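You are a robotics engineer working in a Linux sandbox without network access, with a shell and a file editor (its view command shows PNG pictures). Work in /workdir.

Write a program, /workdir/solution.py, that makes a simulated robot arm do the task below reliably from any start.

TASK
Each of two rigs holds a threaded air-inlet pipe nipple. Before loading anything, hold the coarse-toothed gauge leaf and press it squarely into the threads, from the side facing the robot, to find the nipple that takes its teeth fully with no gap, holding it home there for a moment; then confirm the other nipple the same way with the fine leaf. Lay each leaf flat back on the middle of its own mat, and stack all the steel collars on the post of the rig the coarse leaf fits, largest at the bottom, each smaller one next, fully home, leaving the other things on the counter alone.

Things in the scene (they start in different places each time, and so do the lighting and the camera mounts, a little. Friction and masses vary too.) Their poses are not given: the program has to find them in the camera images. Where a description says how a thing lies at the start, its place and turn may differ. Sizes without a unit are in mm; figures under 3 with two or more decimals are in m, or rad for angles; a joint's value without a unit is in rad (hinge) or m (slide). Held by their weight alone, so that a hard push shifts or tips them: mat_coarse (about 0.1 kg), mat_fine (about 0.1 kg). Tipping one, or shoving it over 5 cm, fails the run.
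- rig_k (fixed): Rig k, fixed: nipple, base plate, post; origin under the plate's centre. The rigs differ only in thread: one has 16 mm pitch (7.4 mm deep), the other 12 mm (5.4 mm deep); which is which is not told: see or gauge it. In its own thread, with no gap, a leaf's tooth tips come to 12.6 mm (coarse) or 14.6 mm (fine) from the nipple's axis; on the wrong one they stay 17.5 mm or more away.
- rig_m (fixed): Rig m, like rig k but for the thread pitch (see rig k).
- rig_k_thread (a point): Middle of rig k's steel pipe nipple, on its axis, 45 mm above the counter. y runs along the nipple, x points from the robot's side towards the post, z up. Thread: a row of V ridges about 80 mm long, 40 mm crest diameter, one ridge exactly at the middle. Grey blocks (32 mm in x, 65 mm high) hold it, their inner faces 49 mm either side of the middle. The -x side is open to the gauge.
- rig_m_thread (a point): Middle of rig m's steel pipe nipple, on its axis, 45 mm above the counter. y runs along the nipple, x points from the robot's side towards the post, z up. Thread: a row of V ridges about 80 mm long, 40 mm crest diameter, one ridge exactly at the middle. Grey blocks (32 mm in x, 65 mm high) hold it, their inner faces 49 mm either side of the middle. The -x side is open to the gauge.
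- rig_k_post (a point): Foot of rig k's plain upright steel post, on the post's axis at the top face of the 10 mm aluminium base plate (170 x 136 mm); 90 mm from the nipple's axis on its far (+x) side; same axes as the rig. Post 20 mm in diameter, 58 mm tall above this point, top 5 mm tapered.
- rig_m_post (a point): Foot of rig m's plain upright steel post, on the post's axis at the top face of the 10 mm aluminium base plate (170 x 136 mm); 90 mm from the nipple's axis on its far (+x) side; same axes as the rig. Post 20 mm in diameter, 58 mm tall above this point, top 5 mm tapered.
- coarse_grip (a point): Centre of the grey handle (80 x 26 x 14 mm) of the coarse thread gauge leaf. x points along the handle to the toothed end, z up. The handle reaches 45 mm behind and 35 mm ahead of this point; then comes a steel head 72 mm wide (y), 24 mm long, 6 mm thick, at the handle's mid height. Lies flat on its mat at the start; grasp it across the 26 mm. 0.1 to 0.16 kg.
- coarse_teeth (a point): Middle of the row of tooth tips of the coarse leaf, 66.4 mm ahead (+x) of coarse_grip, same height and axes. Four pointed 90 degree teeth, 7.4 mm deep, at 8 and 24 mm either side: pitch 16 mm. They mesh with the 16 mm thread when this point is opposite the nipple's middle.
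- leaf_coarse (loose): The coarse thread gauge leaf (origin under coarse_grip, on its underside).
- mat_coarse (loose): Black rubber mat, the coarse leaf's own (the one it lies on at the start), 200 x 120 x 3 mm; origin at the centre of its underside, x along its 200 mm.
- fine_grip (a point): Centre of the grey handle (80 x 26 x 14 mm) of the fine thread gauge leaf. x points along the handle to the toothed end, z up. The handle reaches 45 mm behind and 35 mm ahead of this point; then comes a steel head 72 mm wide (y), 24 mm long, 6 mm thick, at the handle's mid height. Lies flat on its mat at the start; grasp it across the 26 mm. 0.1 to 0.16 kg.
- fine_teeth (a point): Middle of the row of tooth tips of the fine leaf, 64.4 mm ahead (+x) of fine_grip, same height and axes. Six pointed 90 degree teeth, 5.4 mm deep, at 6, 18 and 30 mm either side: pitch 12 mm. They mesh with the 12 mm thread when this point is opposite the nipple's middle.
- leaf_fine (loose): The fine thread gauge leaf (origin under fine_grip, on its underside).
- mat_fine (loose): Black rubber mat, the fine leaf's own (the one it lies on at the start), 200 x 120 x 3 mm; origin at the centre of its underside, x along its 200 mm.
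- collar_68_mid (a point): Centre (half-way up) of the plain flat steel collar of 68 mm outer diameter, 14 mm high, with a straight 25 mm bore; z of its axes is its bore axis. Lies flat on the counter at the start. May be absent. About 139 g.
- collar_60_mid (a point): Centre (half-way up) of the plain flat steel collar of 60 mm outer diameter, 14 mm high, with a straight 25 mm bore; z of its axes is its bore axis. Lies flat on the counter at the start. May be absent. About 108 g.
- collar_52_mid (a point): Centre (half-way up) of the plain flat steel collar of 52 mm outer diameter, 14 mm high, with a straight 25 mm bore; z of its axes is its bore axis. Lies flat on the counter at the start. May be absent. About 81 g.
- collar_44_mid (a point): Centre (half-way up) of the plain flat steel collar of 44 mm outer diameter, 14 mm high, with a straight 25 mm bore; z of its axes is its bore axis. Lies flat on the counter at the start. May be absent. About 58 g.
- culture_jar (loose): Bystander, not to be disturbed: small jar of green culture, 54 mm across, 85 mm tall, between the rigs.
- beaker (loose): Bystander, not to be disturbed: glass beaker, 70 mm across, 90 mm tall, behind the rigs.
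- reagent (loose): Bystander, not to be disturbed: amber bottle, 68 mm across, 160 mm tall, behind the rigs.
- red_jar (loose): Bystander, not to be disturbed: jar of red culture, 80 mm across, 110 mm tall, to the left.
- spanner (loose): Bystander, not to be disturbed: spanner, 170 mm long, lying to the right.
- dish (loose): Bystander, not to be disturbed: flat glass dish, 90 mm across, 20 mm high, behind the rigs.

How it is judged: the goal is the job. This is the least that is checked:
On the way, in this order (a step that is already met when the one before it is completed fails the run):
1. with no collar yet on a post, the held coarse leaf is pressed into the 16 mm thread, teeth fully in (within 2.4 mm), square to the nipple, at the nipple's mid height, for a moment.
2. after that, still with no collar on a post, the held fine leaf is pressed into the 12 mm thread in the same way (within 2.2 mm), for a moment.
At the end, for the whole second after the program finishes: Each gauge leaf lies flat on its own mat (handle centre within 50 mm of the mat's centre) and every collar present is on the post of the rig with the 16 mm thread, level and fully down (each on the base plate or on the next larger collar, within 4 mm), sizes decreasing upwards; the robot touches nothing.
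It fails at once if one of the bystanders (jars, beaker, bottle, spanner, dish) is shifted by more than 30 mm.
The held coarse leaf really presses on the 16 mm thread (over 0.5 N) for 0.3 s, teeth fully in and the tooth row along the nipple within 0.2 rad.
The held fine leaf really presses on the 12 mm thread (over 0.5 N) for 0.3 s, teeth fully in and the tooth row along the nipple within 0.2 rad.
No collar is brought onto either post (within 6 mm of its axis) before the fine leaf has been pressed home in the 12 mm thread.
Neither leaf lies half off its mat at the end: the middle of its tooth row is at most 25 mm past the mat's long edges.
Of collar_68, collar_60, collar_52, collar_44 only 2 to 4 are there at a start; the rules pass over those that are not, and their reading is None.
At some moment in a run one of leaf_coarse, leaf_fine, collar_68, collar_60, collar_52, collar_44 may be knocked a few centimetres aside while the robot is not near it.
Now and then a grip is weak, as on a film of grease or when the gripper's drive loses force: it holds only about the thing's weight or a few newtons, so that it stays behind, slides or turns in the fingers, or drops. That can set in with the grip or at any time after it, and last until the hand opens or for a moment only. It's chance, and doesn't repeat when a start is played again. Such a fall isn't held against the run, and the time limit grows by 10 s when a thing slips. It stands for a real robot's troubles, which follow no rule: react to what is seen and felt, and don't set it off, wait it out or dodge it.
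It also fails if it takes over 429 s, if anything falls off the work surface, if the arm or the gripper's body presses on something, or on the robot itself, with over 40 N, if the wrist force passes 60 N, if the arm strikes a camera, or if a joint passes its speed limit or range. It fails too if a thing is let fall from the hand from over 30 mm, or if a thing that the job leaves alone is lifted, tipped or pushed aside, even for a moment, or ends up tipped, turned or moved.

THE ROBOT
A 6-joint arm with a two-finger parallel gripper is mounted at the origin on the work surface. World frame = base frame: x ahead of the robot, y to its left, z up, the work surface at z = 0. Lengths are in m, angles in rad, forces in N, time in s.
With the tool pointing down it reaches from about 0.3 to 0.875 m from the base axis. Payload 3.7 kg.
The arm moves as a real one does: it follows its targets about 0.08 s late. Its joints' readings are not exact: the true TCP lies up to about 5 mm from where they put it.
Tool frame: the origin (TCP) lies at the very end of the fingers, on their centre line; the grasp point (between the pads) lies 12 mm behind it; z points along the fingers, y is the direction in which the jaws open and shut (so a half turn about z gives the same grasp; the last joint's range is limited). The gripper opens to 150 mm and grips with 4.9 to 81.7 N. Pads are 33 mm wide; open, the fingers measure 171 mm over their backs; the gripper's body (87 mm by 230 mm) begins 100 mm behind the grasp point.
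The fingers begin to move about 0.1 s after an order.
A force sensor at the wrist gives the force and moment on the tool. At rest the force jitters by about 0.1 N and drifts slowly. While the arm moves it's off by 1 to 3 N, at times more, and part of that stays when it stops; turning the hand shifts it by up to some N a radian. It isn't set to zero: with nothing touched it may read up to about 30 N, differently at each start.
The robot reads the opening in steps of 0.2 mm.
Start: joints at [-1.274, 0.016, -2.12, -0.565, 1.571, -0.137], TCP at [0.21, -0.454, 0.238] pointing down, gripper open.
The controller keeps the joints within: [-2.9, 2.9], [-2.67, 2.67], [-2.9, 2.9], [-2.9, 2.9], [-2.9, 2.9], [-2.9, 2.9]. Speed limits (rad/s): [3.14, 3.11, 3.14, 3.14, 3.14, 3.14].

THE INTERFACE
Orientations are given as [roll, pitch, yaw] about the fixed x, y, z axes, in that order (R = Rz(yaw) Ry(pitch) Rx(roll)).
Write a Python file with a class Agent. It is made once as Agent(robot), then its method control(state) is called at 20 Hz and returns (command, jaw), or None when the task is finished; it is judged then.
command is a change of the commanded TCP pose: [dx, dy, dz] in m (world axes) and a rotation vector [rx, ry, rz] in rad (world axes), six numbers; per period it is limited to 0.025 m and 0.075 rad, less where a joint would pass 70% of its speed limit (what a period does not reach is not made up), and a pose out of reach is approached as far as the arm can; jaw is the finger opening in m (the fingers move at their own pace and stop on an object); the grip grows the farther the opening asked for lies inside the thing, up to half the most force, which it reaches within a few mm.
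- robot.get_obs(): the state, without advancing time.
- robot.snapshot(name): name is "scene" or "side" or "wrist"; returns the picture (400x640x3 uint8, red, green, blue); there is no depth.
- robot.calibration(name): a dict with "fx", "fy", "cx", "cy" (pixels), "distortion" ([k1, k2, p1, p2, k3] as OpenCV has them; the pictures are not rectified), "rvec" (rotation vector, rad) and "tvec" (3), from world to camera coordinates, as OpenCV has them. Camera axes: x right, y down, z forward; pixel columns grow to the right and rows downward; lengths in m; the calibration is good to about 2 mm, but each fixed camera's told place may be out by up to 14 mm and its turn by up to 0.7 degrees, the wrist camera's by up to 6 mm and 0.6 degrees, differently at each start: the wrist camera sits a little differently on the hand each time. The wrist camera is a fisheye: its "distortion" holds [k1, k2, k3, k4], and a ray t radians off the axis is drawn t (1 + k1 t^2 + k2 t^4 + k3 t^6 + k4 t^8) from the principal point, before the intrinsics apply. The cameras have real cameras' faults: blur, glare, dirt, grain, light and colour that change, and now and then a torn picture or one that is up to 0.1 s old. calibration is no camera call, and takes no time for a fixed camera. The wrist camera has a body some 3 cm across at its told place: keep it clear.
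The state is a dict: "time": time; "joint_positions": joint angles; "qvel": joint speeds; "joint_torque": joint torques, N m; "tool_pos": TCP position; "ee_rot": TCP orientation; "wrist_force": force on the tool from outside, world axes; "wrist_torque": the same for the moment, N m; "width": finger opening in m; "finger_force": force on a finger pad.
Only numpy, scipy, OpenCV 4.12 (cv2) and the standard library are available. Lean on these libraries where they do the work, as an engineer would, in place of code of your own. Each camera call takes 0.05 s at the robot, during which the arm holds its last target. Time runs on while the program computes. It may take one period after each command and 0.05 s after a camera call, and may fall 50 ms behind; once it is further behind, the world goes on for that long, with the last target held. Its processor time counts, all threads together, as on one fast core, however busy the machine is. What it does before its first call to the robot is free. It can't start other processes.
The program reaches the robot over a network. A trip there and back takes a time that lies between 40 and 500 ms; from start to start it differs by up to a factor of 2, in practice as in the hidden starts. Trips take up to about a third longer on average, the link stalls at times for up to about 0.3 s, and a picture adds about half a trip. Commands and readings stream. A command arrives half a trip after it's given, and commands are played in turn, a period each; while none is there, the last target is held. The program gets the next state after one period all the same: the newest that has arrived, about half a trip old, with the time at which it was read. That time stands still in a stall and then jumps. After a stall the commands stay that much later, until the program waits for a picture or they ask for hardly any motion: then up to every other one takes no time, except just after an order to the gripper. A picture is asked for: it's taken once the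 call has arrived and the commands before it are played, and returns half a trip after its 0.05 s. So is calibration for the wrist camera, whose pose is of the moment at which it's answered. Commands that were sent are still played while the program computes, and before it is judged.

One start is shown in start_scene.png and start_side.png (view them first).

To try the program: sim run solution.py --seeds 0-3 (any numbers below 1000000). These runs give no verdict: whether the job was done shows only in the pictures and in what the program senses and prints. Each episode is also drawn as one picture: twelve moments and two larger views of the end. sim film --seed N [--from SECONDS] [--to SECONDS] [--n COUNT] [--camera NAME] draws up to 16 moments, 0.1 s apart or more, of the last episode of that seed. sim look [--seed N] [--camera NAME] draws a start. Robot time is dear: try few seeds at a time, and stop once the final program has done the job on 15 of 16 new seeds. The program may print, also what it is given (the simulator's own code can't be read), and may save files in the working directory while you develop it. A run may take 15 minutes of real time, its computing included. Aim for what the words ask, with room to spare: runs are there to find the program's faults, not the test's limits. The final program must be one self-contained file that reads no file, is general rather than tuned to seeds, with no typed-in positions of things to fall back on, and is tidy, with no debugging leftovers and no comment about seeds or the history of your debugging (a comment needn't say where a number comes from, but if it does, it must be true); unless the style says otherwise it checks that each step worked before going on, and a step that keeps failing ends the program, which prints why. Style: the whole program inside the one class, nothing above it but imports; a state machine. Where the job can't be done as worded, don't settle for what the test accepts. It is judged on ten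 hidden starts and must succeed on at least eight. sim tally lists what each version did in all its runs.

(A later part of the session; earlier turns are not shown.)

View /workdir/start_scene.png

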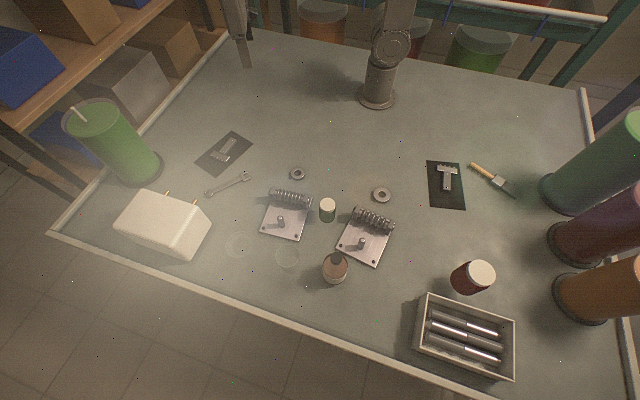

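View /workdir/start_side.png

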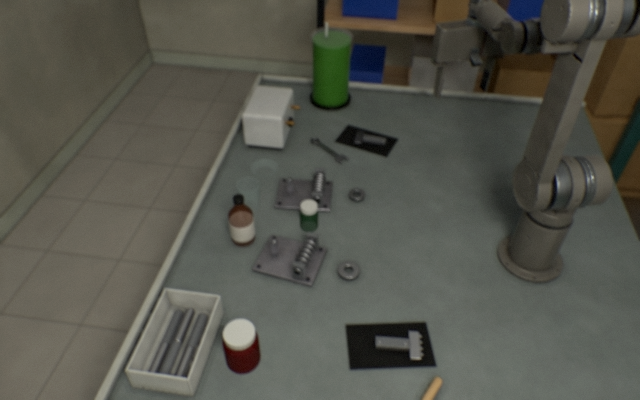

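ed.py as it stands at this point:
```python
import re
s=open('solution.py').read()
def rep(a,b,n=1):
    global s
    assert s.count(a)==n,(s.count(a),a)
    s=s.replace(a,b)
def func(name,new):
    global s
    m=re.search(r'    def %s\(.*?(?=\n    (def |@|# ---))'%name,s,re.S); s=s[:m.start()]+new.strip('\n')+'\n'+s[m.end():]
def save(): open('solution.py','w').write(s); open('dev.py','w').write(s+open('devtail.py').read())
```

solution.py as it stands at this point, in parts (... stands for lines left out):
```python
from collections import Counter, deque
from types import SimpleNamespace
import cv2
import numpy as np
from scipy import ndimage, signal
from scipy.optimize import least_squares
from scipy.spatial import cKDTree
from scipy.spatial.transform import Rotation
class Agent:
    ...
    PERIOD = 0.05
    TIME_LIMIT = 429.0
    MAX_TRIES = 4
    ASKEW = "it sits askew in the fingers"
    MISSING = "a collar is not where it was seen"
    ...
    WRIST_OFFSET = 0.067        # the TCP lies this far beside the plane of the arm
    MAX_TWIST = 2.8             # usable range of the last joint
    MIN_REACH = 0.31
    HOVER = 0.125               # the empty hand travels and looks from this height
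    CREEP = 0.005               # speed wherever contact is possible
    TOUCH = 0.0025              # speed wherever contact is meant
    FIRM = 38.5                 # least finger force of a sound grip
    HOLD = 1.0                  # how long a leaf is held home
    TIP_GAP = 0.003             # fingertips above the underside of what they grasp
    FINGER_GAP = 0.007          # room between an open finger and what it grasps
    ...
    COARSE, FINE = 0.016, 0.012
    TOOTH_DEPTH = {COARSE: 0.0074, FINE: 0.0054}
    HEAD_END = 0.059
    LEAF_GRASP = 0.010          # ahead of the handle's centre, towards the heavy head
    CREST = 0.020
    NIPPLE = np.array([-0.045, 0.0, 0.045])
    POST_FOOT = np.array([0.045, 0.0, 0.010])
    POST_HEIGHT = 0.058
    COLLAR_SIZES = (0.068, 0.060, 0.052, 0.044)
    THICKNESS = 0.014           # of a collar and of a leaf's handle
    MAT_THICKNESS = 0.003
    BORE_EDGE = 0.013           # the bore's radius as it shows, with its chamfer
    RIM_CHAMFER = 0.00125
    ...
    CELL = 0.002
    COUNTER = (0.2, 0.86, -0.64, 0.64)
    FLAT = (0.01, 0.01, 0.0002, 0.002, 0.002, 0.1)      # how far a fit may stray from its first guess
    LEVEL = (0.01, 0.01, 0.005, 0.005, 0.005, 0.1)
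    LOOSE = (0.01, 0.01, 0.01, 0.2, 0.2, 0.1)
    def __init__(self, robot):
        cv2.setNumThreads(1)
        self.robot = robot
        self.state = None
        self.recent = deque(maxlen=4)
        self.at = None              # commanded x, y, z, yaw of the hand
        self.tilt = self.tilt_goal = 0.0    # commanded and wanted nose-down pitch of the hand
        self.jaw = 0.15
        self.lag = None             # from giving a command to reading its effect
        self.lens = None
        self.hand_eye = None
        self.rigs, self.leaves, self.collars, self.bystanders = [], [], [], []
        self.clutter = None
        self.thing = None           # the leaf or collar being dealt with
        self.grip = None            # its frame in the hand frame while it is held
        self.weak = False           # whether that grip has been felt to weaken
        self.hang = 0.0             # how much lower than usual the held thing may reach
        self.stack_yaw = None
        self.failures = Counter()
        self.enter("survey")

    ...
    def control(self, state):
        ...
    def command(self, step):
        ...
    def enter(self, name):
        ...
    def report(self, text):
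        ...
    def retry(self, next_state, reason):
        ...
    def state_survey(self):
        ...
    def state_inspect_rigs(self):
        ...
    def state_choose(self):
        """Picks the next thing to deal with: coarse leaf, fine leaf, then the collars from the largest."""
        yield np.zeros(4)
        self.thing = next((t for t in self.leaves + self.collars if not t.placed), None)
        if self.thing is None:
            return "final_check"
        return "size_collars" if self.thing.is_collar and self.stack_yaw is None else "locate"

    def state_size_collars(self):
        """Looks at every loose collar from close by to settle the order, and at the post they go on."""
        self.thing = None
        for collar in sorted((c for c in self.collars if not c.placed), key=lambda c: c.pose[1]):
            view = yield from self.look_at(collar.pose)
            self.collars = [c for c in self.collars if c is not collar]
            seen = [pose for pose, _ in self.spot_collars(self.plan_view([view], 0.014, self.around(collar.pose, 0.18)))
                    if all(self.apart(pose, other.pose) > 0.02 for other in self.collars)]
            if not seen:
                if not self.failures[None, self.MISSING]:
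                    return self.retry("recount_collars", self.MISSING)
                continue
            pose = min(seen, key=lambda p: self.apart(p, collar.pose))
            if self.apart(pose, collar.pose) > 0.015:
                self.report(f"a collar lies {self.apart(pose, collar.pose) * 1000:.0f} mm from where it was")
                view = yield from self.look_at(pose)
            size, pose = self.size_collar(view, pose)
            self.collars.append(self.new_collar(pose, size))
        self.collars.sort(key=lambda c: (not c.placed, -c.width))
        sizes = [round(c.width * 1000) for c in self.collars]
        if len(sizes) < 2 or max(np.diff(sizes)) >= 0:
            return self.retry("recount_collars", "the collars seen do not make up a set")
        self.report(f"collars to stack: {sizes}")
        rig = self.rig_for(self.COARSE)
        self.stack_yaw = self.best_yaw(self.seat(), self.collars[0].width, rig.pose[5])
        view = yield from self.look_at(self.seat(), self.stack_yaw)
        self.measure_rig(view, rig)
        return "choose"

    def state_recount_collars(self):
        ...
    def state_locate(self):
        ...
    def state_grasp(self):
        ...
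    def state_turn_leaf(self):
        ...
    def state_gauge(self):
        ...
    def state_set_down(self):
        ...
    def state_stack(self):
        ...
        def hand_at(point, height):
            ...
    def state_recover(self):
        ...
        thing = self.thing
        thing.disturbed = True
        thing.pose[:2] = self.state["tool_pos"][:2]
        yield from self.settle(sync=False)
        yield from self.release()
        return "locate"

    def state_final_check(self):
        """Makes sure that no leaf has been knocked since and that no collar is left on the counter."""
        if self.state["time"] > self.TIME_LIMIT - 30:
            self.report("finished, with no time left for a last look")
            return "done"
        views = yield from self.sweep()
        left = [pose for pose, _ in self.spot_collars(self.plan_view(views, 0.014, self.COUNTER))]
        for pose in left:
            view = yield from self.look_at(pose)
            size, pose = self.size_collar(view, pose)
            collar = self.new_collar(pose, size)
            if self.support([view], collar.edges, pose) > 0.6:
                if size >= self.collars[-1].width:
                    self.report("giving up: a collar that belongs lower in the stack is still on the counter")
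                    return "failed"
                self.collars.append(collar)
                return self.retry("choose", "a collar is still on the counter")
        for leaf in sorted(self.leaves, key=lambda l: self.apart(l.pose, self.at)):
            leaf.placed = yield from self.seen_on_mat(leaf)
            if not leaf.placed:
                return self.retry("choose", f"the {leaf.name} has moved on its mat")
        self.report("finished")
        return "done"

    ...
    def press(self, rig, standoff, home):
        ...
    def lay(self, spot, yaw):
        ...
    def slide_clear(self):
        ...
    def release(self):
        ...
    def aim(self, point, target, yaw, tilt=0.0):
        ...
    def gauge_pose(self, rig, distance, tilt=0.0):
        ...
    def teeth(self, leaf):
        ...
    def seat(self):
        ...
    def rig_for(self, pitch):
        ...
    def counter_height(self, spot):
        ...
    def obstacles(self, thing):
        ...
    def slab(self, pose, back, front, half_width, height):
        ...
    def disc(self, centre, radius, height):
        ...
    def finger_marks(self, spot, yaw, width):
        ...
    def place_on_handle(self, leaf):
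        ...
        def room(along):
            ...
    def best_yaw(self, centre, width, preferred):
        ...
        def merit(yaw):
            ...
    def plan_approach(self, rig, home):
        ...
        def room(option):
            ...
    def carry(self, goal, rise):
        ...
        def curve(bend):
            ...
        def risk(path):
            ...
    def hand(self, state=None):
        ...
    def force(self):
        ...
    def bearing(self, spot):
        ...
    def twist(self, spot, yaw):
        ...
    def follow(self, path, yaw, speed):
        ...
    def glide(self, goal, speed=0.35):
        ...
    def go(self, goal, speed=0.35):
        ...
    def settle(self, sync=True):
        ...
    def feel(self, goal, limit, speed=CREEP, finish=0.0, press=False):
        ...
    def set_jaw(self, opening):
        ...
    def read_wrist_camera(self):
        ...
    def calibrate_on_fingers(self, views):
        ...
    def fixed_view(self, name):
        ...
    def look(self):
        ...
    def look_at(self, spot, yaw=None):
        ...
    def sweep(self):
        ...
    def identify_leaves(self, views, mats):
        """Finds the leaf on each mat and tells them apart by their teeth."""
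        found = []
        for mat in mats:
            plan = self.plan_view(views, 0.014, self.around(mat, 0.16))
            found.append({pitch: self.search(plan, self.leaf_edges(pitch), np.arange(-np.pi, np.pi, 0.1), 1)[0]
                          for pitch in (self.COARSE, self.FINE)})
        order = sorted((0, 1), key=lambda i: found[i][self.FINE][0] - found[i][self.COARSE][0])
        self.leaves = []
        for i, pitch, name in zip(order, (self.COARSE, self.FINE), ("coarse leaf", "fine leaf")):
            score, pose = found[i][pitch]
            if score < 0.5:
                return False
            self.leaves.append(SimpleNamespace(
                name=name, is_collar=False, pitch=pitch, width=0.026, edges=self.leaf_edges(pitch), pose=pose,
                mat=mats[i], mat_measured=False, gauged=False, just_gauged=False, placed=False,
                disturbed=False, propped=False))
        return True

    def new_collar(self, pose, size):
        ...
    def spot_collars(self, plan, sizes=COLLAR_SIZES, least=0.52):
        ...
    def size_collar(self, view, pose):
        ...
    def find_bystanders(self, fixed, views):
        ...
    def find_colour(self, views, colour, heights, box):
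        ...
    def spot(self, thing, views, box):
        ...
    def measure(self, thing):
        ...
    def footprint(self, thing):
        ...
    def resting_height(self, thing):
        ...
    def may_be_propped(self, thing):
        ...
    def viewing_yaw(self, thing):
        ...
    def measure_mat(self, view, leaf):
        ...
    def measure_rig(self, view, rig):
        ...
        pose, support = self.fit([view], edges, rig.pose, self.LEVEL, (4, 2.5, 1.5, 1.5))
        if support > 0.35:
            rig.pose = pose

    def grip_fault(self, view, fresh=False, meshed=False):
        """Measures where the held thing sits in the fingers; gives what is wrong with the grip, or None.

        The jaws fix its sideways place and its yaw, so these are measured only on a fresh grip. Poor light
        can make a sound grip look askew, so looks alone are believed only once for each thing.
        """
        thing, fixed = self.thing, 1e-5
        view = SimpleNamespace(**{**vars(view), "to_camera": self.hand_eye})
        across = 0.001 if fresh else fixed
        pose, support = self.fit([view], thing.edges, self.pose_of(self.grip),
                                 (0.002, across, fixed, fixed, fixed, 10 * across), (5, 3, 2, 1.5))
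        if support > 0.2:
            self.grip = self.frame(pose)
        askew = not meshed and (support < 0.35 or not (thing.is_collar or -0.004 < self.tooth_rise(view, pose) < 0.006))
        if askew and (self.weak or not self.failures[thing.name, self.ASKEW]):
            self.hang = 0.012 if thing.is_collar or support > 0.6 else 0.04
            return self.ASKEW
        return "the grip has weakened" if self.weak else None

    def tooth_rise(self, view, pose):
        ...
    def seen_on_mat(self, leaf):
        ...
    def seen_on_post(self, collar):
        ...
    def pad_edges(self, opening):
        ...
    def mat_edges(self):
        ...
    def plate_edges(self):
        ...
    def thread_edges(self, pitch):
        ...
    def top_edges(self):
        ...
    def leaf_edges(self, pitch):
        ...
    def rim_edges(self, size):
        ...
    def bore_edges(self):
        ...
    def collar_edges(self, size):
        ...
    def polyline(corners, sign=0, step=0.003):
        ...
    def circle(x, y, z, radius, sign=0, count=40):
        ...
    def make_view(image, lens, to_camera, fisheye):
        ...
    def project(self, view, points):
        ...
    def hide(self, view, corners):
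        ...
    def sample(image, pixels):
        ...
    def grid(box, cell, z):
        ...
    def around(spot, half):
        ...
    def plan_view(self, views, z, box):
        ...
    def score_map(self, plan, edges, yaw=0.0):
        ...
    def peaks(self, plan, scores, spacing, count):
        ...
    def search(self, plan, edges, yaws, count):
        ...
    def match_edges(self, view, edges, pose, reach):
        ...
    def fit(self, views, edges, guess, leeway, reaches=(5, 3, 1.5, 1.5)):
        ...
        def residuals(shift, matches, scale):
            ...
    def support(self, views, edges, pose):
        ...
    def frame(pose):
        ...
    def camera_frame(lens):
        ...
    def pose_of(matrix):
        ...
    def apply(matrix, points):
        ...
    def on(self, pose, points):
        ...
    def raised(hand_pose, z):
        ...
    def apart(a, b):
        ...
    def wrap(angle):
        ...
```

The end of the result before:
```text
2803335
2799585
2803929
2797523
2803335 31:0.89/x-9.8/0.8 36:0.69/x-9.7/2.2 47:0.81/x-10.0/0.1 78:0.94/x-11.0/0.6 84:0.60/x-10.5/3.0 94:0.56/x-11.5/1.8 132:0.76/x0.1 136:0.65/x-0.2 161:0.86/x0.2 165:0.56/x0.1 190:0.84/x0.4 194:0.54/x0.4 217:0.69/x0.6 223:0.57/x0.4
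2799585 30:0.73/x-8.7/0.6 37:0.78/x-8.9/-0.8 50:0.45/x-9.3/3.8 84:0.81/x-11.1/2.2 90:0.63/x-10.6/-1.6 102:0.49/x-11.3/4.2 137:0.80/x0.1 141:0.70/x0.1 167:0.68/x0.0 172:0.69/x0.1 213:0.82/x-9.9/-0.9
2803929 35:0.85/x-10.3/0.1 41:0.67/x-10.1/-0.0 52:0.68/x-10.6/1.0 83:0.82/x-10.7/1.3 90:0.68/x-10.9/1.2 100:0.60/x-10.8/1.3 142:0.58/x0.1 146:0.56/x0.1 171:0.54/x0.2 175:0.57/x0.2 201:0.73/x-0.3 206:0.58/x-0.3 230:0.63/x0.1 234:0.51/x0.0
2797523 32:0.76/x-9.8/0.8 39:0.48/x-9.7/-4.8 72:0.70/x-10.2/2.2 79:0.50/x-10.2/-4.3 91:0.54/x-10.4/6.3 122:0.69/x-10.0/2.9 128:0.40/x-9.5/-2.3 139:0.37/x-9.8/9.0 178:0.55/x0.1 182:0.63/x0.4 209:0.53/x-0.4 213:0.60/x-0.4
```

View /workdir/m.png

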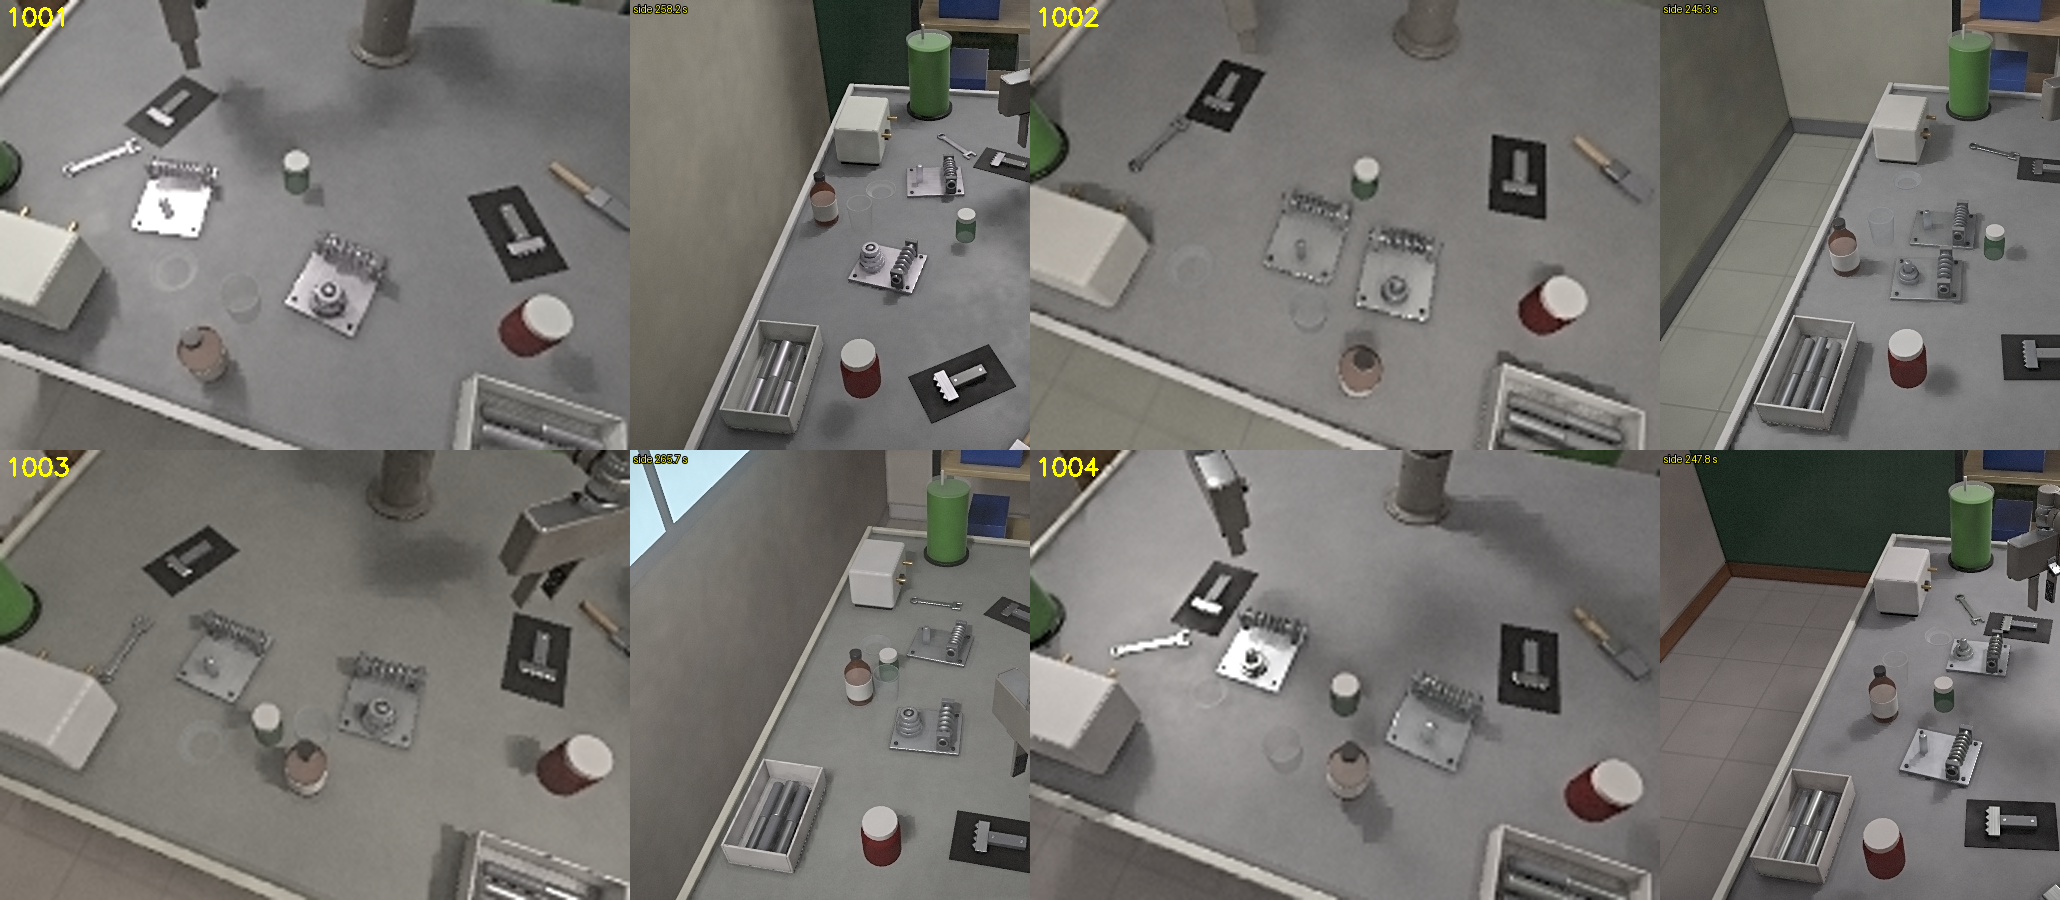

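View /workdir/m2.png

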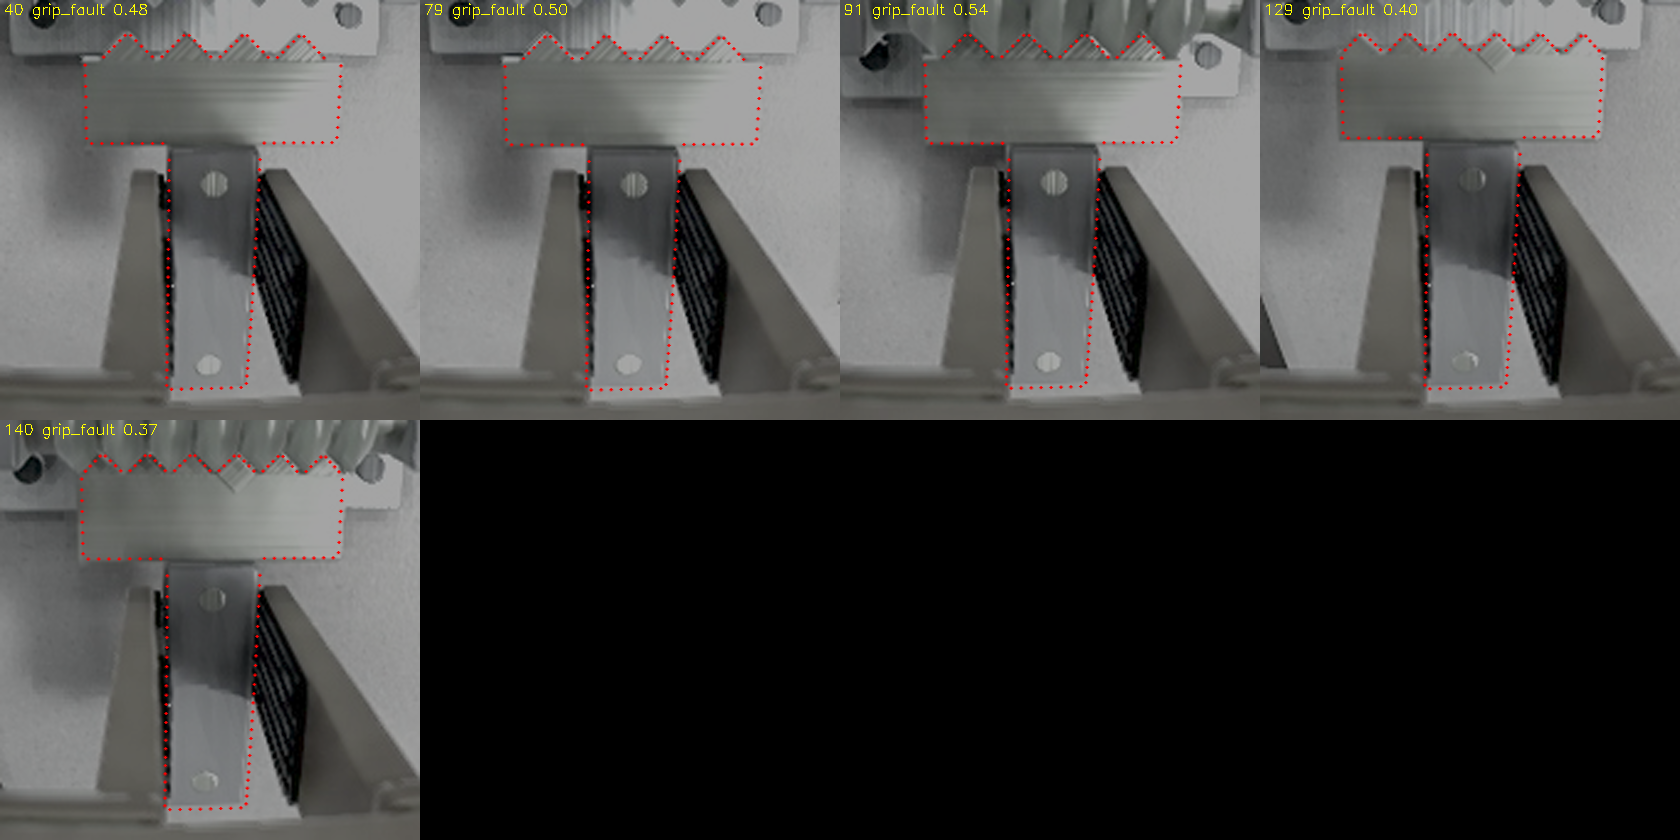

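```bash
cd /workdir; cat > e5.py <<'E'
from ed import *
rep("""        askew = not meshed and (support < 0.35 or not (thing.is_collar or -0.004 < self.tooth_rise(view, pose) < 0.006))
""","""        askew = support < 0.3 and not meshed
        if fresh and not thing.is_collar:
            askew |= not -0.0035 < self.tooth_rise(view, pose) < 0.006
""")
rep("""        The jaws fix its sideways place and its yaw, so these are measured only on a fresh grip. Poor light
        can make a sound grip look askew, so looks alone are believed only once for each thing.""",
"""        Its sideways place, its yaw and the teeth's height are measured only on a fresh grip, when a leaf stands
        out against its mat. Poor light can make a sound grip look askew, so looks alone are believed only once.""")
rep("self.around(mat, 0.16)","self.around(mat, 0.2)")
rep('return "size_collars" if self.thing.is_collar','return "count_collars" if self.thing.is_collar')
import ed
ed.s=ed.s.replace("recount_collars","count_collars")
func('state_count_collars','''
    def state_count_collars(self):
        """Searches the whole counter afresh for the collars not yet stacked."""
        self.thing = None
        views = yield from self.sweep()
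        spotted = self.spot_collars(self.plan_view(views, 0.014, self.COUNTER))
        if len(spotted) < sum(not c.placed for c in self.collars) and not self.failures[None, self.MISSING]:
            return self.retry("count_collars", self.MISSING)
        self.collars = [c for c in self.collars if c.placed] + [self.new_collar(pose, size) for pose, size in spotted]
        return "size_collars"
''')
# put count before size
import re
m=re.search(r'    def state_count_collars.*?return "size_collars"\n\n',ed.s,re.S); blk=m.group(0); ed.s=ed.s.replace(blk,'').replace("    def state_size_collars",blk+"    def state_size_collars")
rep("""        self.thing = None
        for collar in sorted((c for c in self.collars if not c.placed), key=lambda c: c.pose[1]):""","""        for collar in sorted((c for c in self.collars if not c.placed), key=lambda c: self.apart(c.pose, self.at)):""")
rep("""        if self.thing is None:
            return "final_check"
""","""        if self.thing is None:
            return "check_leaves" if self.counter_checked else "check_counter"
""")
rep("        self.failures = Counter()\n","        self.counter_checked = False\n        self.failures = Counter()\n")
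func('state_final_check','''
    def state_check_counter(self):
        """Makes sure, if there is time to spare, that no collar is left on the counter."""
        self.counter_checked = True
        if self.state["time"] > self.TIME_LIMIT - 70:
            return "check_leaves"
        views = yield from self.sweep()
        for pose, _ in self.spot_collars(self.plan_view(views, 0.014, self.COUNTER)):
            view = yield from self.look_at(pose)
            size, pose = self.size_collar(view, pose)
            if self.support([view], self.collar_edges(size), pose) > 0.7:
                self.counter_checked = False
                return self.retry("count_collars", "a collar is still on the counter")
        return "check_leaves"

    def state_check_leaves(self):
        """Makes sure that neither leaf has been knocked since it was laid."""
        for leaf in sorted(self.leaves, key=lambda leaf: self.apart(leaf.pose, self.at)):
            if self.state["time"] > self.TIME_LIMIT - 10:
                self.report("no time left for a last look at the leaves")
                break
            self.thing = leaf
            leaf.placed = yield from self.seen_on_mat(leaf)
            if not leaf.placed:
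                return self.retry("locate", "it has been moved from the middle of its mat")
        self.thing = None
        self.report("finished")
        return "done"
''')
save()
E
python3 e5.py; awk 'length>125{print FILENAME": "FNR": "length}' solution.py; sed -n 1,520p solution.py
```

```text
solution.py: 315: 127
solution.py: 770: 127
solution.py: 797: 126
solution.py: 830: 127
solution.py: 952: 126
solution.py: 961: 126
from collections import Counter, deque
from types import SimpleNamespace

import cv2
import numpy as np
from scipy import ndimage, signal
from scipy.optimize import least_squares
from scipy.spatial import cKDTree
from scipy.spatial.transform import Rotation


class Agent:
    """Gauges both nipples, lays the leaves back and stacks the collars on the coarse rig's post.

    A state machine: each state_* method is a generator that yields hand motions (dx, dy, dz, dyaw)
    and returns the name of the next state. Things are found by matching edge models to wrist
    pictures. A pose is (x, y, z, roll, pitch, yaw) of the middle of a thing's underside. The hand
    frame is the tool frame turned upright: origin at the TCP, z up, the camera on its +x side.
    """

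    PERIOD = 0.05
    TIME_LIMIT = 429.0
    MAX_TRIES = 4
    ASKEW = "it sits askew in the fingers"
    MISSING = "a collar is not where it was seen"

    # Robot
    WRIST_OFFSET = 0.067        # the TCP lies this far beside the plane of the arm
    MAX_TWIST = 2.8             # usable range of the last joint
    MIN_REACH = 0.31
    HOVER = 0.125               # the empty hand travels and looks from this height
    CREEP = 0.005               # speed wherever contact is possible
    TOUCH = 0.0025              # speed wherever contact is meant
    FIRM = 38.5                 # least finger force of a sound grip
    HOLD = 1.0                  # how long a leaf is held home
    TIP_GAP = 0.003             # fingertips above the underside of what they grasp
    FINGER_GAP = 0.007          # room between an open finger and what it grasps

    # Parts
    COARSE, FINE = 0.016, 0.012
    TOOTH_DEPTH = {COARSE: 0.0074, FINE: 0.0054}
    HEAD_END = 0.059
    LEAF_GRASP = 0.010          # ahead of the handle's centre, towards the heavy head
    CREST = 0.020
    NIPPLE = np.array([-0.045, 0.0, 0.045])
    POST_FOOT = np.array([0.045, 0.0, 0.010])
    POST_HEIGHT = 0.058
    COLLAR_SIZES = (0.068, 0.060, 0.052, 0.044)
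    THICKNESS = 0.014           # of a collar and of a leaf's handle
    MAT_THICKNESS = 0.003
    BORE_EDGE = 0.013           # the bore's radius as it shows, with its chamfer
    RIM_CHAMFER = 0.00125

    # Vision
    CELL = 0.002
    COUNTER = (0.2, 0.86, -0.64, 0.64)
    FLAT = (0.01, 0.01, 0.0002, 0.002, 0.002, 0.1)      # how far a fit may stray from its first guess
    LEVEL = (0.01, 0.01, 0.005, 0.005, 0.005, 0.1)
    LOOSE = (0.01, 0.01, 0.01, 0.2, 0.2, 0.1)

    def __init__(self, robot):
        cv2.setNumThreads(1)
        self.robot = robot
        self.state = None
        self.recent = deque(maxlen=4)
        self.at = None              # commanded x, y, z, yaw of the hand
        self.tilt = self.tilt_goal = 0.0    # commanded and wanted nose-down pitch of the hand
        self.jaw = 0.15
        self.lag = None             # from giving a command to reading its effect
        self.lens = None
        self.hand_eye = None
        self.rigs, self.leaves, self.collars, self.bystanders = [], [], [], []
        self.clutter = None
        self.thing = None           # the leaf or collar being dealt with
        self.grip = None            # its frame in the hand frame while it is held
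        self.weak = False           # whether that grip has been felt to weaken
        self.hang = 0.0             # how much lower than usual the held thing may reach
        self.stack_yaw = None
        self.counter_checked = False
        self.failures = Counter()
        self.enter("survey")

    # ------------------------------------------------------------------ state machine

    def control(self, state):
        self.state = state
        if not self.recent or state["time"] > self.recent[-1]["time"]:
            self.recent.append(state)
        if self.grip is not None:
            self.weak |= state["finger_force"] < self.FIRM
            if state["width"] < self.thing.width - 0.005:
                self.grip = None
                self.enter(self.retry("recover", "slipped out of the fingers"))
        while self.steps is not None:
            try:
                return self.command(next(self.steps)), self.jaw
            except StopIteration as finished:
                self.enter(finished.value)
        return None

    def command(self, step):
        """Turns a hand motion, and the next bit of any change of tilt, into the robot's six numbers."""
        before = Rotation.from_euler("yz", (self.tilt, self.at[3]))
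        self.at = self.at + step
        self.tilt += np.clip(self.tilt_goal - self.tilt, -0.015, 0.015)
        return np.r_[step[:3], (Rotation.from_euler("yz", (self.tilt, self.at[3])) * before.inv()).as_rotvec()]

    def enter(self, name):
        self.steps = None if name in ("done", "failed") else getattr(self, "state_" + name)()

    def report(self, text):
        print(f"{self.state['time']:6.1f} s  {self.thing.name + ': ' if self.thing else ''}{text}")

    def retry(self, next_state, reason):
        """Counts a failed step; names the state to go on with, or ends the run if it keeps failing."""
        key = self.thing and self.thing.name, reason
        self.failures[key] += 1
        if self.failures[key] >= self.MAX_TRIES:
            self.report(f"giving up after {self.MAX_TRIES} tries: {reason}")
            return "failed"
        self.report(reason)
        return next_state

    # ------------------------------------------------------------------ states

    def state_survey(self):
        """Calibrates the wrist camera and finds everything on the counter."""
        self.read_wrist_camera()
        fixed = [self.fixed_view(name) for name in ("scene", "side")]
        self.jaw = 0.15
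        views = yield from self.sweep()
        if not self.calibrate_on_fingers(views):
            return self.retry("survey", "cannot see the finger pads")
        plan = self.plan_view(views, 0.012, self.COUNTER)
        self.clutter = plan
        rigs = self.search(plan, self.plate_edges(), np.arange(-0.6, 0.61, 0.04), 2)
        mats = self.search(self.plan_view(views, self.MAT_THICKNESS, self.COUNTER), self.mat_edges(),
                           np.arange(-np.pi / 2, np.pi / 2, 0.06), 2)
        if min(score for score, _ in rigs + mats) < 0.45:
            return self.retry("survey", "cannot find both rigs and both mats")
        self.rigs = [SimpleNamespace(pose=pose, pitch=None) for _, pose in rigs]
        if not self.identify_leaves(views, [pose for _, pose in mats]):
            return self.retry("survey", "cannot find a leaf on each mat")
        self.collars = [self.new_collar(pose, size) for pose, size in self.spot_collars(plan)]
        self.find_bystanders(fixed, views)
        return "inspect_rigs"

    def state_inspect_rigs(self):
        """Measures each rig from close by and tells the threads apart by their outline."""
        self.jaw = 0.05
        leaning = []
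        for rig in sorted(self.rigs, key=lambda r: -r.pose[1]):
            view = yield from self.look_at(self.on(rig.pose, (-0.03, 0, 0)), rig.pose[5])
            rig.pose, support = self.fit([view], self.plate_edges(), rig.pose, self.LEVEL)
            if support < 0.4:
                return self.retry("survey", "a rig is not where it seemed to be")
            coarse, fine = (self.fit([view], self.thread_edges(pitch), rig.pose, [0.001] * 6, (1.5,))[1]
                            for pitch in (self.COARSE, self.FINE))
            leaning.append((coarse - fine, rig))
        for (_, rig), pitch in zip(sorted(leaning, key=lambda item: item[0]), (self.FINE, self.COARSE)):
            rig.pitch = pitch
        return "choose"

    def state_choose(self):
        """Picks the next thing to deal with: coarse leaf, fine leaf, then the collars from the largest."""
        yield np.zeros(4)
        self.thing = next((t for t in self.leaves + self.collars if not t.placed), None)
        if self.thing is None:
            return "check_leaves" if self.counter_checked else "check_counter"
        return "count_collars" if self.thing.is_collar and self.stack_yaw is None else "locate"

    def state_count_collars(self):
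        """Searches the whole counter afresh for the collars not yet stacked."""
        self.thing = None
        views = yield from self.sweep()
        spotted = self.spot_collars(self.plan_view(views, 0.014, self.COUNTER))
        if len(spotted) < sum(not c.placed for c in self.collars) and not self.failures[None, self.MISSING]:
            return self.retry("count_collars", self.MISSING)
        self.collars = [c for c in self.collars if c.placed] + [self.new_collar(pose, size) for pose, size in spotted]
        return "size_collars"

    def state_size_collars(self):
        """Looks at every loose collar from close by to settle the order, and at the post they go on."""
        for collar in sorted((c for c in self.collars if not c.placed), key=lambda c: self.apart(c.pose, self.at)):
            view = yield from self.look_at(collar.pose)
            self.collars = [c for c in self.collars if c is not collar]
            seen = [pose for pose, _ in self.spot_collars(self.plan_view([view], 0.014, self.around(collar.pose, 0.18)))
                    if all(self.apart(pose, other.pose) > 0.02 for other in self.collars)]
            if not seen:
                if not self.failures[None, self.MISSING]:
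                    return self.retry("count_collars", self.MISSING)
                continue
            pose = min(seen, key=lambda p: self.apart(p, collar.pose))
            if self.apart(pose, collar.pose) > 0.015:
                self.report(f"a collar lies {self.apart(pose, collar.pose) * 1000:.0f} mm from where it was")
                view = yield from self.look_at(pose)
            size, pose = self.size_collar(view, pose)
            self.collars.append(self.new_collar(pose, size))
        self.collars.sort(key=lambda c: (not c.placed, -c.width))
        sizes = [round(c.width * 1000) for c in self.collars]
        if len(sizes) < 2 or max(np.diff(sizes)) >= 0:
            return self.retry("count_collars", "the collars seen do not make up a set")
        self.report(f"collars to stack: {sizes}")
        rig = self.rig_for(self.COARSE)
        self.stack_yaw = self.best_yaw(self.seat(), self.collars[0].width, rig.pose[5])
        view = yield from self.look_at(self.seat(), self.stack_yaw)
        self.measure_rig(view, rig)
        return "choose"

    def state_locate(self):
        """Finds the thing afresh, since it may have been knocked or dropped."""
        thing = self.thing
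        self.jaw = thing.width + 2 * self.FINGER_GAP
        if (yield from self.measure(thing)):
            return "grasp"
        if thing.is_collar and (yield from self.seen_on_post(thing)):
            self.report("it is on the post")
            thing.placed = True
            return "choose"
        views = yield from self.sweep()
        pose = self.spot(thing, views, self.COUNTER)
        if pose is not None:
            thing.pose = pose
        return self.retry("locate", "not found where it was last")

    def state_grasp(self):
        """Grasps the thing, lifts it a little and checks how it sits in the fingers."""
        thing = self.thing
        along = 0.0 if thing.is_collar else self.place_on_handle(thing)
        point = self.on(thing.pose, (along, 0, self.THICKNESS / 2))
        backwards = not thing.is_collar and abs(self.twist(point, thing.pose[5])) > self.MAX_TWIST
        yaw = self.best_yaw(thing.pose, thing.width, self.bearing(point)) if thing.is_collar else thing.pose[5]
        goal = np.r_[point[:2], point[2] - self.THICKNESS / 2 + self.TIP_GAP, yaw + np.pi * backwards]
        yield from self.glide(self.raised(goal, self.HOVER))
        yield from self.go(self.raised(goal, goal[2] + self.THICKNESS + (0.012 if thing.propped else 0.002)), 0.15)
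        if (yield from self.feel(goal, 4.0)):
            if self.at[2] > goal[2] + 0.007:
                return self.retry("recover", "the fingers landed on something")
            yield from self.go(self.raised(self.at, self.at[2] + 0.001))
        yield from self.set_jaw(thing.width - 0.014)
        width, firm = self.state["width"], self.state["finger_force"] > self.FIRM
        if firm and thing.is_collar and any(abs(width - size) < 0.002 for size in self.COLLAR_SIZES if size != thing.width):
            yield from self.release()
            return self.retry("count_collars", "the fingers measure another size")
        if not firm or abs(width - thing.width) > 0.003:
            return self.retry("recover", "no firm grip")
        grip = np.linalg.inv(self.hand()) @ self.frame(thing.pose)
        self.grip = self.frame([grip[0, 3], 0, grip[2, 3], 0, 0, np.pi * backwards])
        self.weak, self.hang = False, 0.0
        if thing.disturbed:
            yield from self.slide_clear()
        yield from self.go(self.raised(self.at, self.at[2] + 0.025), 0.06)
        if thing.propped or not (thing.is_collar or along == self.LEAF_GRASP):
            self.hang = 0.02
            return self.retry("set_down", "it lay awkwardly, so it is first laid where it can be taken properly")
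        if backwards:
            return "turn_leaf"
        fault = self.grip_fault(self.look(), fresh=True)
        if fault:
            return self.retry("set_down", fault)
        if thing.is_collar:
            return "stack"
        return "set_down" if thing.gauged else "gauge"

    def state_turn_leaf(self):
        """Turns a leaf that points where the wrist cannot, so that it can be taken teeth first."""
        leaf = self.thing
        middle = self.on(leaf.mat, (0, 0, self.MAT_THICKNESS))
        side = 1 if self.wrap(leaf.mat[5] - self.bearing(middle)) > 0 else -1
        yield from self.lay(middle, self.bearing(middle) + 0.6 * side)
        return self.retry("locate", "turned on its mat to bring it within the wrist's range")

    def state_gauge(self):
        """Presses the leaf into its thread from the robot's side and confirms that it is home."""
        leaf, rig = self.thing, self.rig_for(self.thing.pitch)
        home = self.CREST - self.TOOTH_DEPTH[leaf.pitch]
        tilt, standoff = self.plan_approach(rig, home)
        yield from self.carry(self.gauge_pose(rig, standoff), rise=0.065 if tilt else 0.025)
        view = self.look()
        fault = self.grip_fault(view)
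        if fault:
            return self.retry("set_down", fault)
        self.measure_rig(view, rig)
        above = self.at[2]
        if tilt:
            self.report(f"raising the handle by {tilt:.1f} rad to clear the jar")
            self.tilt_goal = tilt
            yield from self.settle()
        push = yield from self.press(rig, standoff, home)
        view = self.look()
        fault = self.grip_fault(view, meshed=True)
        self.measure_rig(view, rig)
        in_rig = np.linalg.inv(self.frame(rig.pose)) @ view.hand @ self.grip
        gap, sideways = (self.NIPPLE - (home, 0, 0) - self.apply(in_rig, self.teeth(leaf)))[:2]
        skew = self.pose_of(in_rig)[5]
        self.report(f"gap {gap * 1000:.1f} mm, sideways {sideways * 1000:.1f} mm, "
                    f"skew {skew:.3f} rad, pressing with {push:.1f} N")
        yield from self.glide(self.raised(self.gauge_pose(rig, standoff, tilt), self.at[2]), 0.02)
        yield from self.glide(self.raised(self.at, above), 0.08)
        self.tilt_goal = 0.0
        yield from self.settle()
        aligned = not fault and abs(sideways) < 0.0013 and abs(skew) < 0.04
        if aligned and push > 2 and -0.003 < gap < 0.0018:
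            leaf.gauged = leaf.just_gauged = True
            return "set_down"
        if aligned and gap > 0.0025 and not self.leaves[0].gauged:
            self.rigs[0].pitch, self.rigs[1].pitch = self.rigs[1].pitch, self.rigs[0].pitch
            return self.retry("gauge", "this thread leaves a gap")
        return self.retry("set_down", fault or "the teeth were not pressed home")

    def state_set_down(self):
        """Lays a leaf on the middle of its mat, or a badly held collar back on the counter."""
        thing = self.thing
        if thing.is_collar:
            yield from self.lay(thing.spare_spot, self.best_yaw(thing.spare_spot, thing.width, self.bearing(thing.spare_spot)))
            return "locate"
        middle = self.on(thing.mat, (0, 0, self.MAT_THICKNESS))
        hand_yaw = min((thing.mat[5], thing.mat[5] + np.pi), key=lambda yaw: abs(self.twist(middle, yaw)))
        early = yield from self.lay(middle, hand_yaw)
        just_gauged, thing.just_gauged = thing.just_gauged, False
        if just_gauged and early > 0.003 and not self.weak:
            thing.gauged = False
            return self.retry("locate", "it hung low in the fingers, so it may have missed the nipple's mid height")
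        if not thing.gauged:
            return "locate"
        thing.placed = yield from self.seen_on_mat(thing)
        return "choose" if thing.placed else self.retry("locate", "it does not lie on the middle of its mat")

    def state_stack(self):
        """Lowers the collar over the post until it rests on the plate or on the collar before it."""
        collar, rig = self.thing, self.rig_for(self.COARSE)
        seat = self.seat()
        top = self.on(rig.pose, self.POST_FOOT + (0, 0, self.POST_HEIGHT))

        def hand_at(point, height):
            return self.aim((0, 0, 0), point + (0, 0, height), self.stack_yaw)

        yield from self.carry(hand_at(top, 0), rise=0.012)
        if self.grip_fault(self.look()) == self.ASKEW:
            return self.retry("set_down", self.ASKEW)
        yield from self.go(hand_at(top, 0.011))
        blocked = yield from self.feel(hand_at(top, -0.007), 6.0)
        if not blocked and top[2] - seat[2] > 0.025:
            blocked = yield from self.feel(hand_at(seat, 0.011), 6.0, 4 * self.CREEP)
        if not blocked:
            yield from self.feel(hand_at(seat, -0.003), 3.0, finish=0.005)
        height = (self.hand() @ self.grip)[2, 3]
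        if height > top[2] - 0.008:
            yield from self.go(self.raised(self.at, top[2] + 0.02), 0.05)
            return self.retry("set_down", "it caught on the top of the post")
        self.report(f"let go {(height - seat[2]) * 1000:.1f} mm above its seat")
        yield from self.release()
        collar.pose[:3] = seat
        collar.placed = abs(height - seat[2]) < 0.002 or (yield from self.seen_on_post(collar))
        return "choose" if collar.placed else self.retry("locate", "it is not seated on the post")

    def state_recover(self):
        """Gets the empty hand clear after a slip or a missed grasp."""
        thing = self.thing
        thing.disturbed = True
        thing.pose[:2] = self.state["tool_pos"][:2]
        yield from self.settle(sync=False)
        yield from self.release()
        return "locate"

    def state_check_counter(self):
        """Makes sure, if there is time to spare, that no collar is left on the counter."""
        self.counter_checked = True
        if self.state["time"] > self.TIME_LIMIT - 70:
            return "check_leaves"
        views = yield from self.sweep()
        for pose, _ in self.spot_collars(self.plan_view(views, 0.014, self.COUNTER)):
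            view = yield from self.look_at(pose)
            size, pose = self.size_collar(view, pose)
            if self.support([view], self.collar_edges(size), pose) > 0.7:
                self.counter_checked = False
                return self.retry("count_collars", "a collar is still on the counter")
        return "check_leaves"

    def state_check_leaves(self):
        """Makes sure that neither leaf has been knocked since it was laid."""
        for leaf in sorted(self.leaves, key=lambda leaf: self.apart(leaf.pose, self.at)):
            if self.state["time"] > self.TIME_LIMIT - 10:
                self.report("no time left for a last look at the leaves")
                break
            self.thing = leaf
            leaf.placed = yield from self.seen_on_mat(leaf)
            if not leaf.placed:
                return self.retry("locate", "it has been moved from the middle of its mat")
        self.thing = None
        self.report("finished")
        return "done"

    # ------------------------------------------------------------------ handling

    def press(self, rig, standoff, home):
        """Lowers the teeth to the nipple's mid height, pushes them in and holds; gives the least force felt."""
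        yield from self.go(self.raised(self.gauge_pose(rig, standoff, self.tilt), self.at[2]))
        speed = self.CREEP * (3 if standoff > self.CREST + 0.003 else 1)
        if (yield from self.feel(self.gauge_pose(rig, standoff, self.tilt), 5.0, speed)):
            return 0.0
        self.measure_rig(self.look(), rig)
        yield from self.go(self.gauge_pose(rig, standoff, self.tilt))
        idle, pushes = self.force(), []
        yield from self.feel(self.gauge_pose(rig, home - 0.003, self.tilt), 4.0, self.TOUCH, press=True)
        for _ in range(round(self.HOLD / self.PERIOD)):
            pushes.append((idle - self.force()) @ self.frame(rig.pose)[:3, 0])
            yield np.zeros(4)
        return min(pushes)

    def lay(self, spot, yaw):
        """Sets the held thing down on a spot, the hand at this yaw, and lets go; gives how early it touched."""
        thing = self.thing
        middle = (0 if thing.is_collar else self.LEAF_GRASP, 0, 0)
        goal = self.aim(middle, spot, yaw)
        yield from self.carry(goal, rise=0.011 + self.hang)
        yield from self.feel(self.raised(goal, goal[2] - 0.004), 3.0, finish=0.007)
        early = self.at[2] - goal[2]
        thing.pose = self.pose_of(self.hand() @ self.grip)
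        thing.disturbed = False
        yield from self.release()
        return early

    def slide_clear(self):
        """Draws a thing just grasped out from under a nipple, by the shortest way that frees it."""
        points = self.obstacles(self.thing)
        tall = cKDTree(points[points[:, 2] > 0.06, :2])
        outline = self.on(self.thing.pose, self.thing.edges[:, :3])[:, :2]
        shifts = [reach * np.array([np.cos(angle), np.sin(angle)]) for reach in np.arange(0, 0.06, 0.004)
                  for angle in np.linspace(0, 2 * np.pi, 32, endpoint=False)]
        shift = next((s for s in shifts if tall.query(outline + s)[0].min() > 0.004), shifts[0])
        if shift.any():
            yield from self.go(self.raised(self.at, self.at[2] + 0.001))
            yield from self.feel(self.at + np.r_[shift, 0, 0], 8.0, 1.5 * self.CREEP)

    def release(self):
        self.grip = None
        yield from self.set_jaw(max(self.jaw, max(self.thing.width, self.state["width"]) + 0.010))
        yield from self.glide(self.raised(self.at, self.at[2] + 0.015), 0.05)
        yield from self.glide(self.raised(self.at, max(self.at[2], self.HOVER)))
        self.tilt_goal = 0.0

    def aim(self, point, target, yaw, tilt=0.0):
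        """The hand pose, at this yaw and tilt, that brings a point of the held thing to the target."""
        return np.r_[target - self.on([0, 0, 0, 0, tilt, yaw], self.apply(self.grip, point)), yaw]

    def gauge_pose(self, rig, distance, tilt=0.0):
        """The hand pose that holds the teeth square to the nipple at this distance from its axis."""
        target = self.on(rig.pose, self.NIPPLE - (distance, 0, 0))
        return self.aim(self.teeth(self.thing), target, rig.pose[5] - self.pose_of(self.grip)[5], tilt)

    def teeth(self, leaf):
        return np.array([self.HEAD_END + self.TOOTH_DEPTH[leaf.pitch], 0, self.THICKNESS / 2])

    def seat(self):
        """Where the underside of the next collar comes to rest."""
        below = sum(collar.placed for collar in self.collars)
        return self.on(self.rig_for(self.COARSE).pose, self.POST_FOOT + (0, 0, below * self.THICKNESS))

    def rig_for(self, pitch):
        return next(rig for rig in self.rigs if rig.pitch == pitch)

    def counter_height(self, spot):
        """The counter's height in the arm's slightly bent coordinates, from the rigs and mats near by."""
        known = np.array([rig.pose for rig in self.rigs] + [leaf.mat for leaf in self.leaves if leaf.mat_measured])
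        return np.average(known[:, 2], weights=[1 / (self.apart(pose, spot) ** 2 + 0.002) for pose in known])

    # ------------------------------------------------------------------ keeping clear

    def obstacles(self, thing):
        """Points (x, y, height) that cover everything known, except this thing."""
        parts = [self.disc(*bystander) for bystander in self.bystanders]
        for rig in self.rigs:
            parts.append(self.slab(rig.pose, -0.085, 0.085, 0.068, 0.010))
            parts.append(self.slab(rig.pose, -0.065, -0.025, 0.068, 0.065))
            parts.append(self.disc(self.on(rig.pose, self.POST_FOOT), 0.010, 0.068))
        for leaf in self.leaves:
            parts.append(self.slab(leaf.mat, -0.1, 0.1, 0.06, self.MAT_THICKNESS))
            if leaf is not thing:
                parts.append(self.slab(leaf.pose, -0.045, 0.066, 0.036, 0.017))
        parts += [self.disc(c.pose, c.width / 2, self.THICKNESS) for c in self.collars if c is not thing]
        return np.vstack(parts) + (0, 0, self.counter_height(self.at))

    def slab(self, pose, back, front, half_width, height):
        x, y = np.meshgrid(np.linspace(back, front, int((front - back) / 0.005) + 2),
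                           np.linspace(-half_width, half_width, int(half_width / 0.0025) + 2))
        flat = self.on([pose[0], pose[1], 0, 0, 0, pose[-1]], np.c_[x.ravel(), y.ravel(), 0 * x.ravel()])
        return flat + (0, 0, height)

    def disc(self, centre, radius, height):
        radii = np.linspace(0.002, radius, int(radius / 0.008) + 2)
        return np.vstack([self.circle(centre[0], centre[1], height, r)[:, :3] for r in radii])

    def finger_marks(self, spot, yaw, width):
        """Points that cover the two open fingers, seen from above, around a thing of this width."""
        reach = width / 2 + self.FINGER_GAP + 0.005
        centres = self.on([spot[0], spot[1], 0, 0, 0, yaw], [(0, reach, 0), (0, -reach, 0)])
        return np.vstack([self.slab(np.r_[centre, yaw], -0.018, 0.018, 0.006, 0) for centre in centres])[:, :2]

    def place_on_handle(self, leaf):
        """Where along its handle to grasp a leaf: at its balance point unless something is in the fingers' way."""
        points = self.obstacles(leaf)
        beside = cKDTree(points[points[:, 2] > leaf.pose[2] + 0.002, :2])

        def room(along):
            marks = self.finger_marks(self.on(leaf.pose, (along, 0, 0)), leaf.pose[5], leaf.width)
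            return min(beside.query(marks)[0].min(), 0.005)

        return max((self.LEAF_GRASP, -0.005, -0.02, -0.035), key=room)

    def best_yaw(self, centre, width, preferred):
        """The hand's yaw that leaves most room for fingers and body around a collar whose underside is at centre."""
        points = self.obstacles(self.thing)
        low, tall, taller = (cKDTree(points[points[:, 2] > h, :2]) for h in (centre[2] + 0.001, 0.075, 0.115))

        def merit(yaw):
            fingers = self.finger_marks(centre, yaw, width)
            body = self.slab(np.r_[centre[:2], yaw], -0.044, 0.044, 0.115, 0)[:, :2]
            cells = (fingers - self.clutter.corner).T / self.CELL
            clutter = ndimage.map_coordinates(np.abs(self.clutter.unsigned), cells, order=0).mean()
```

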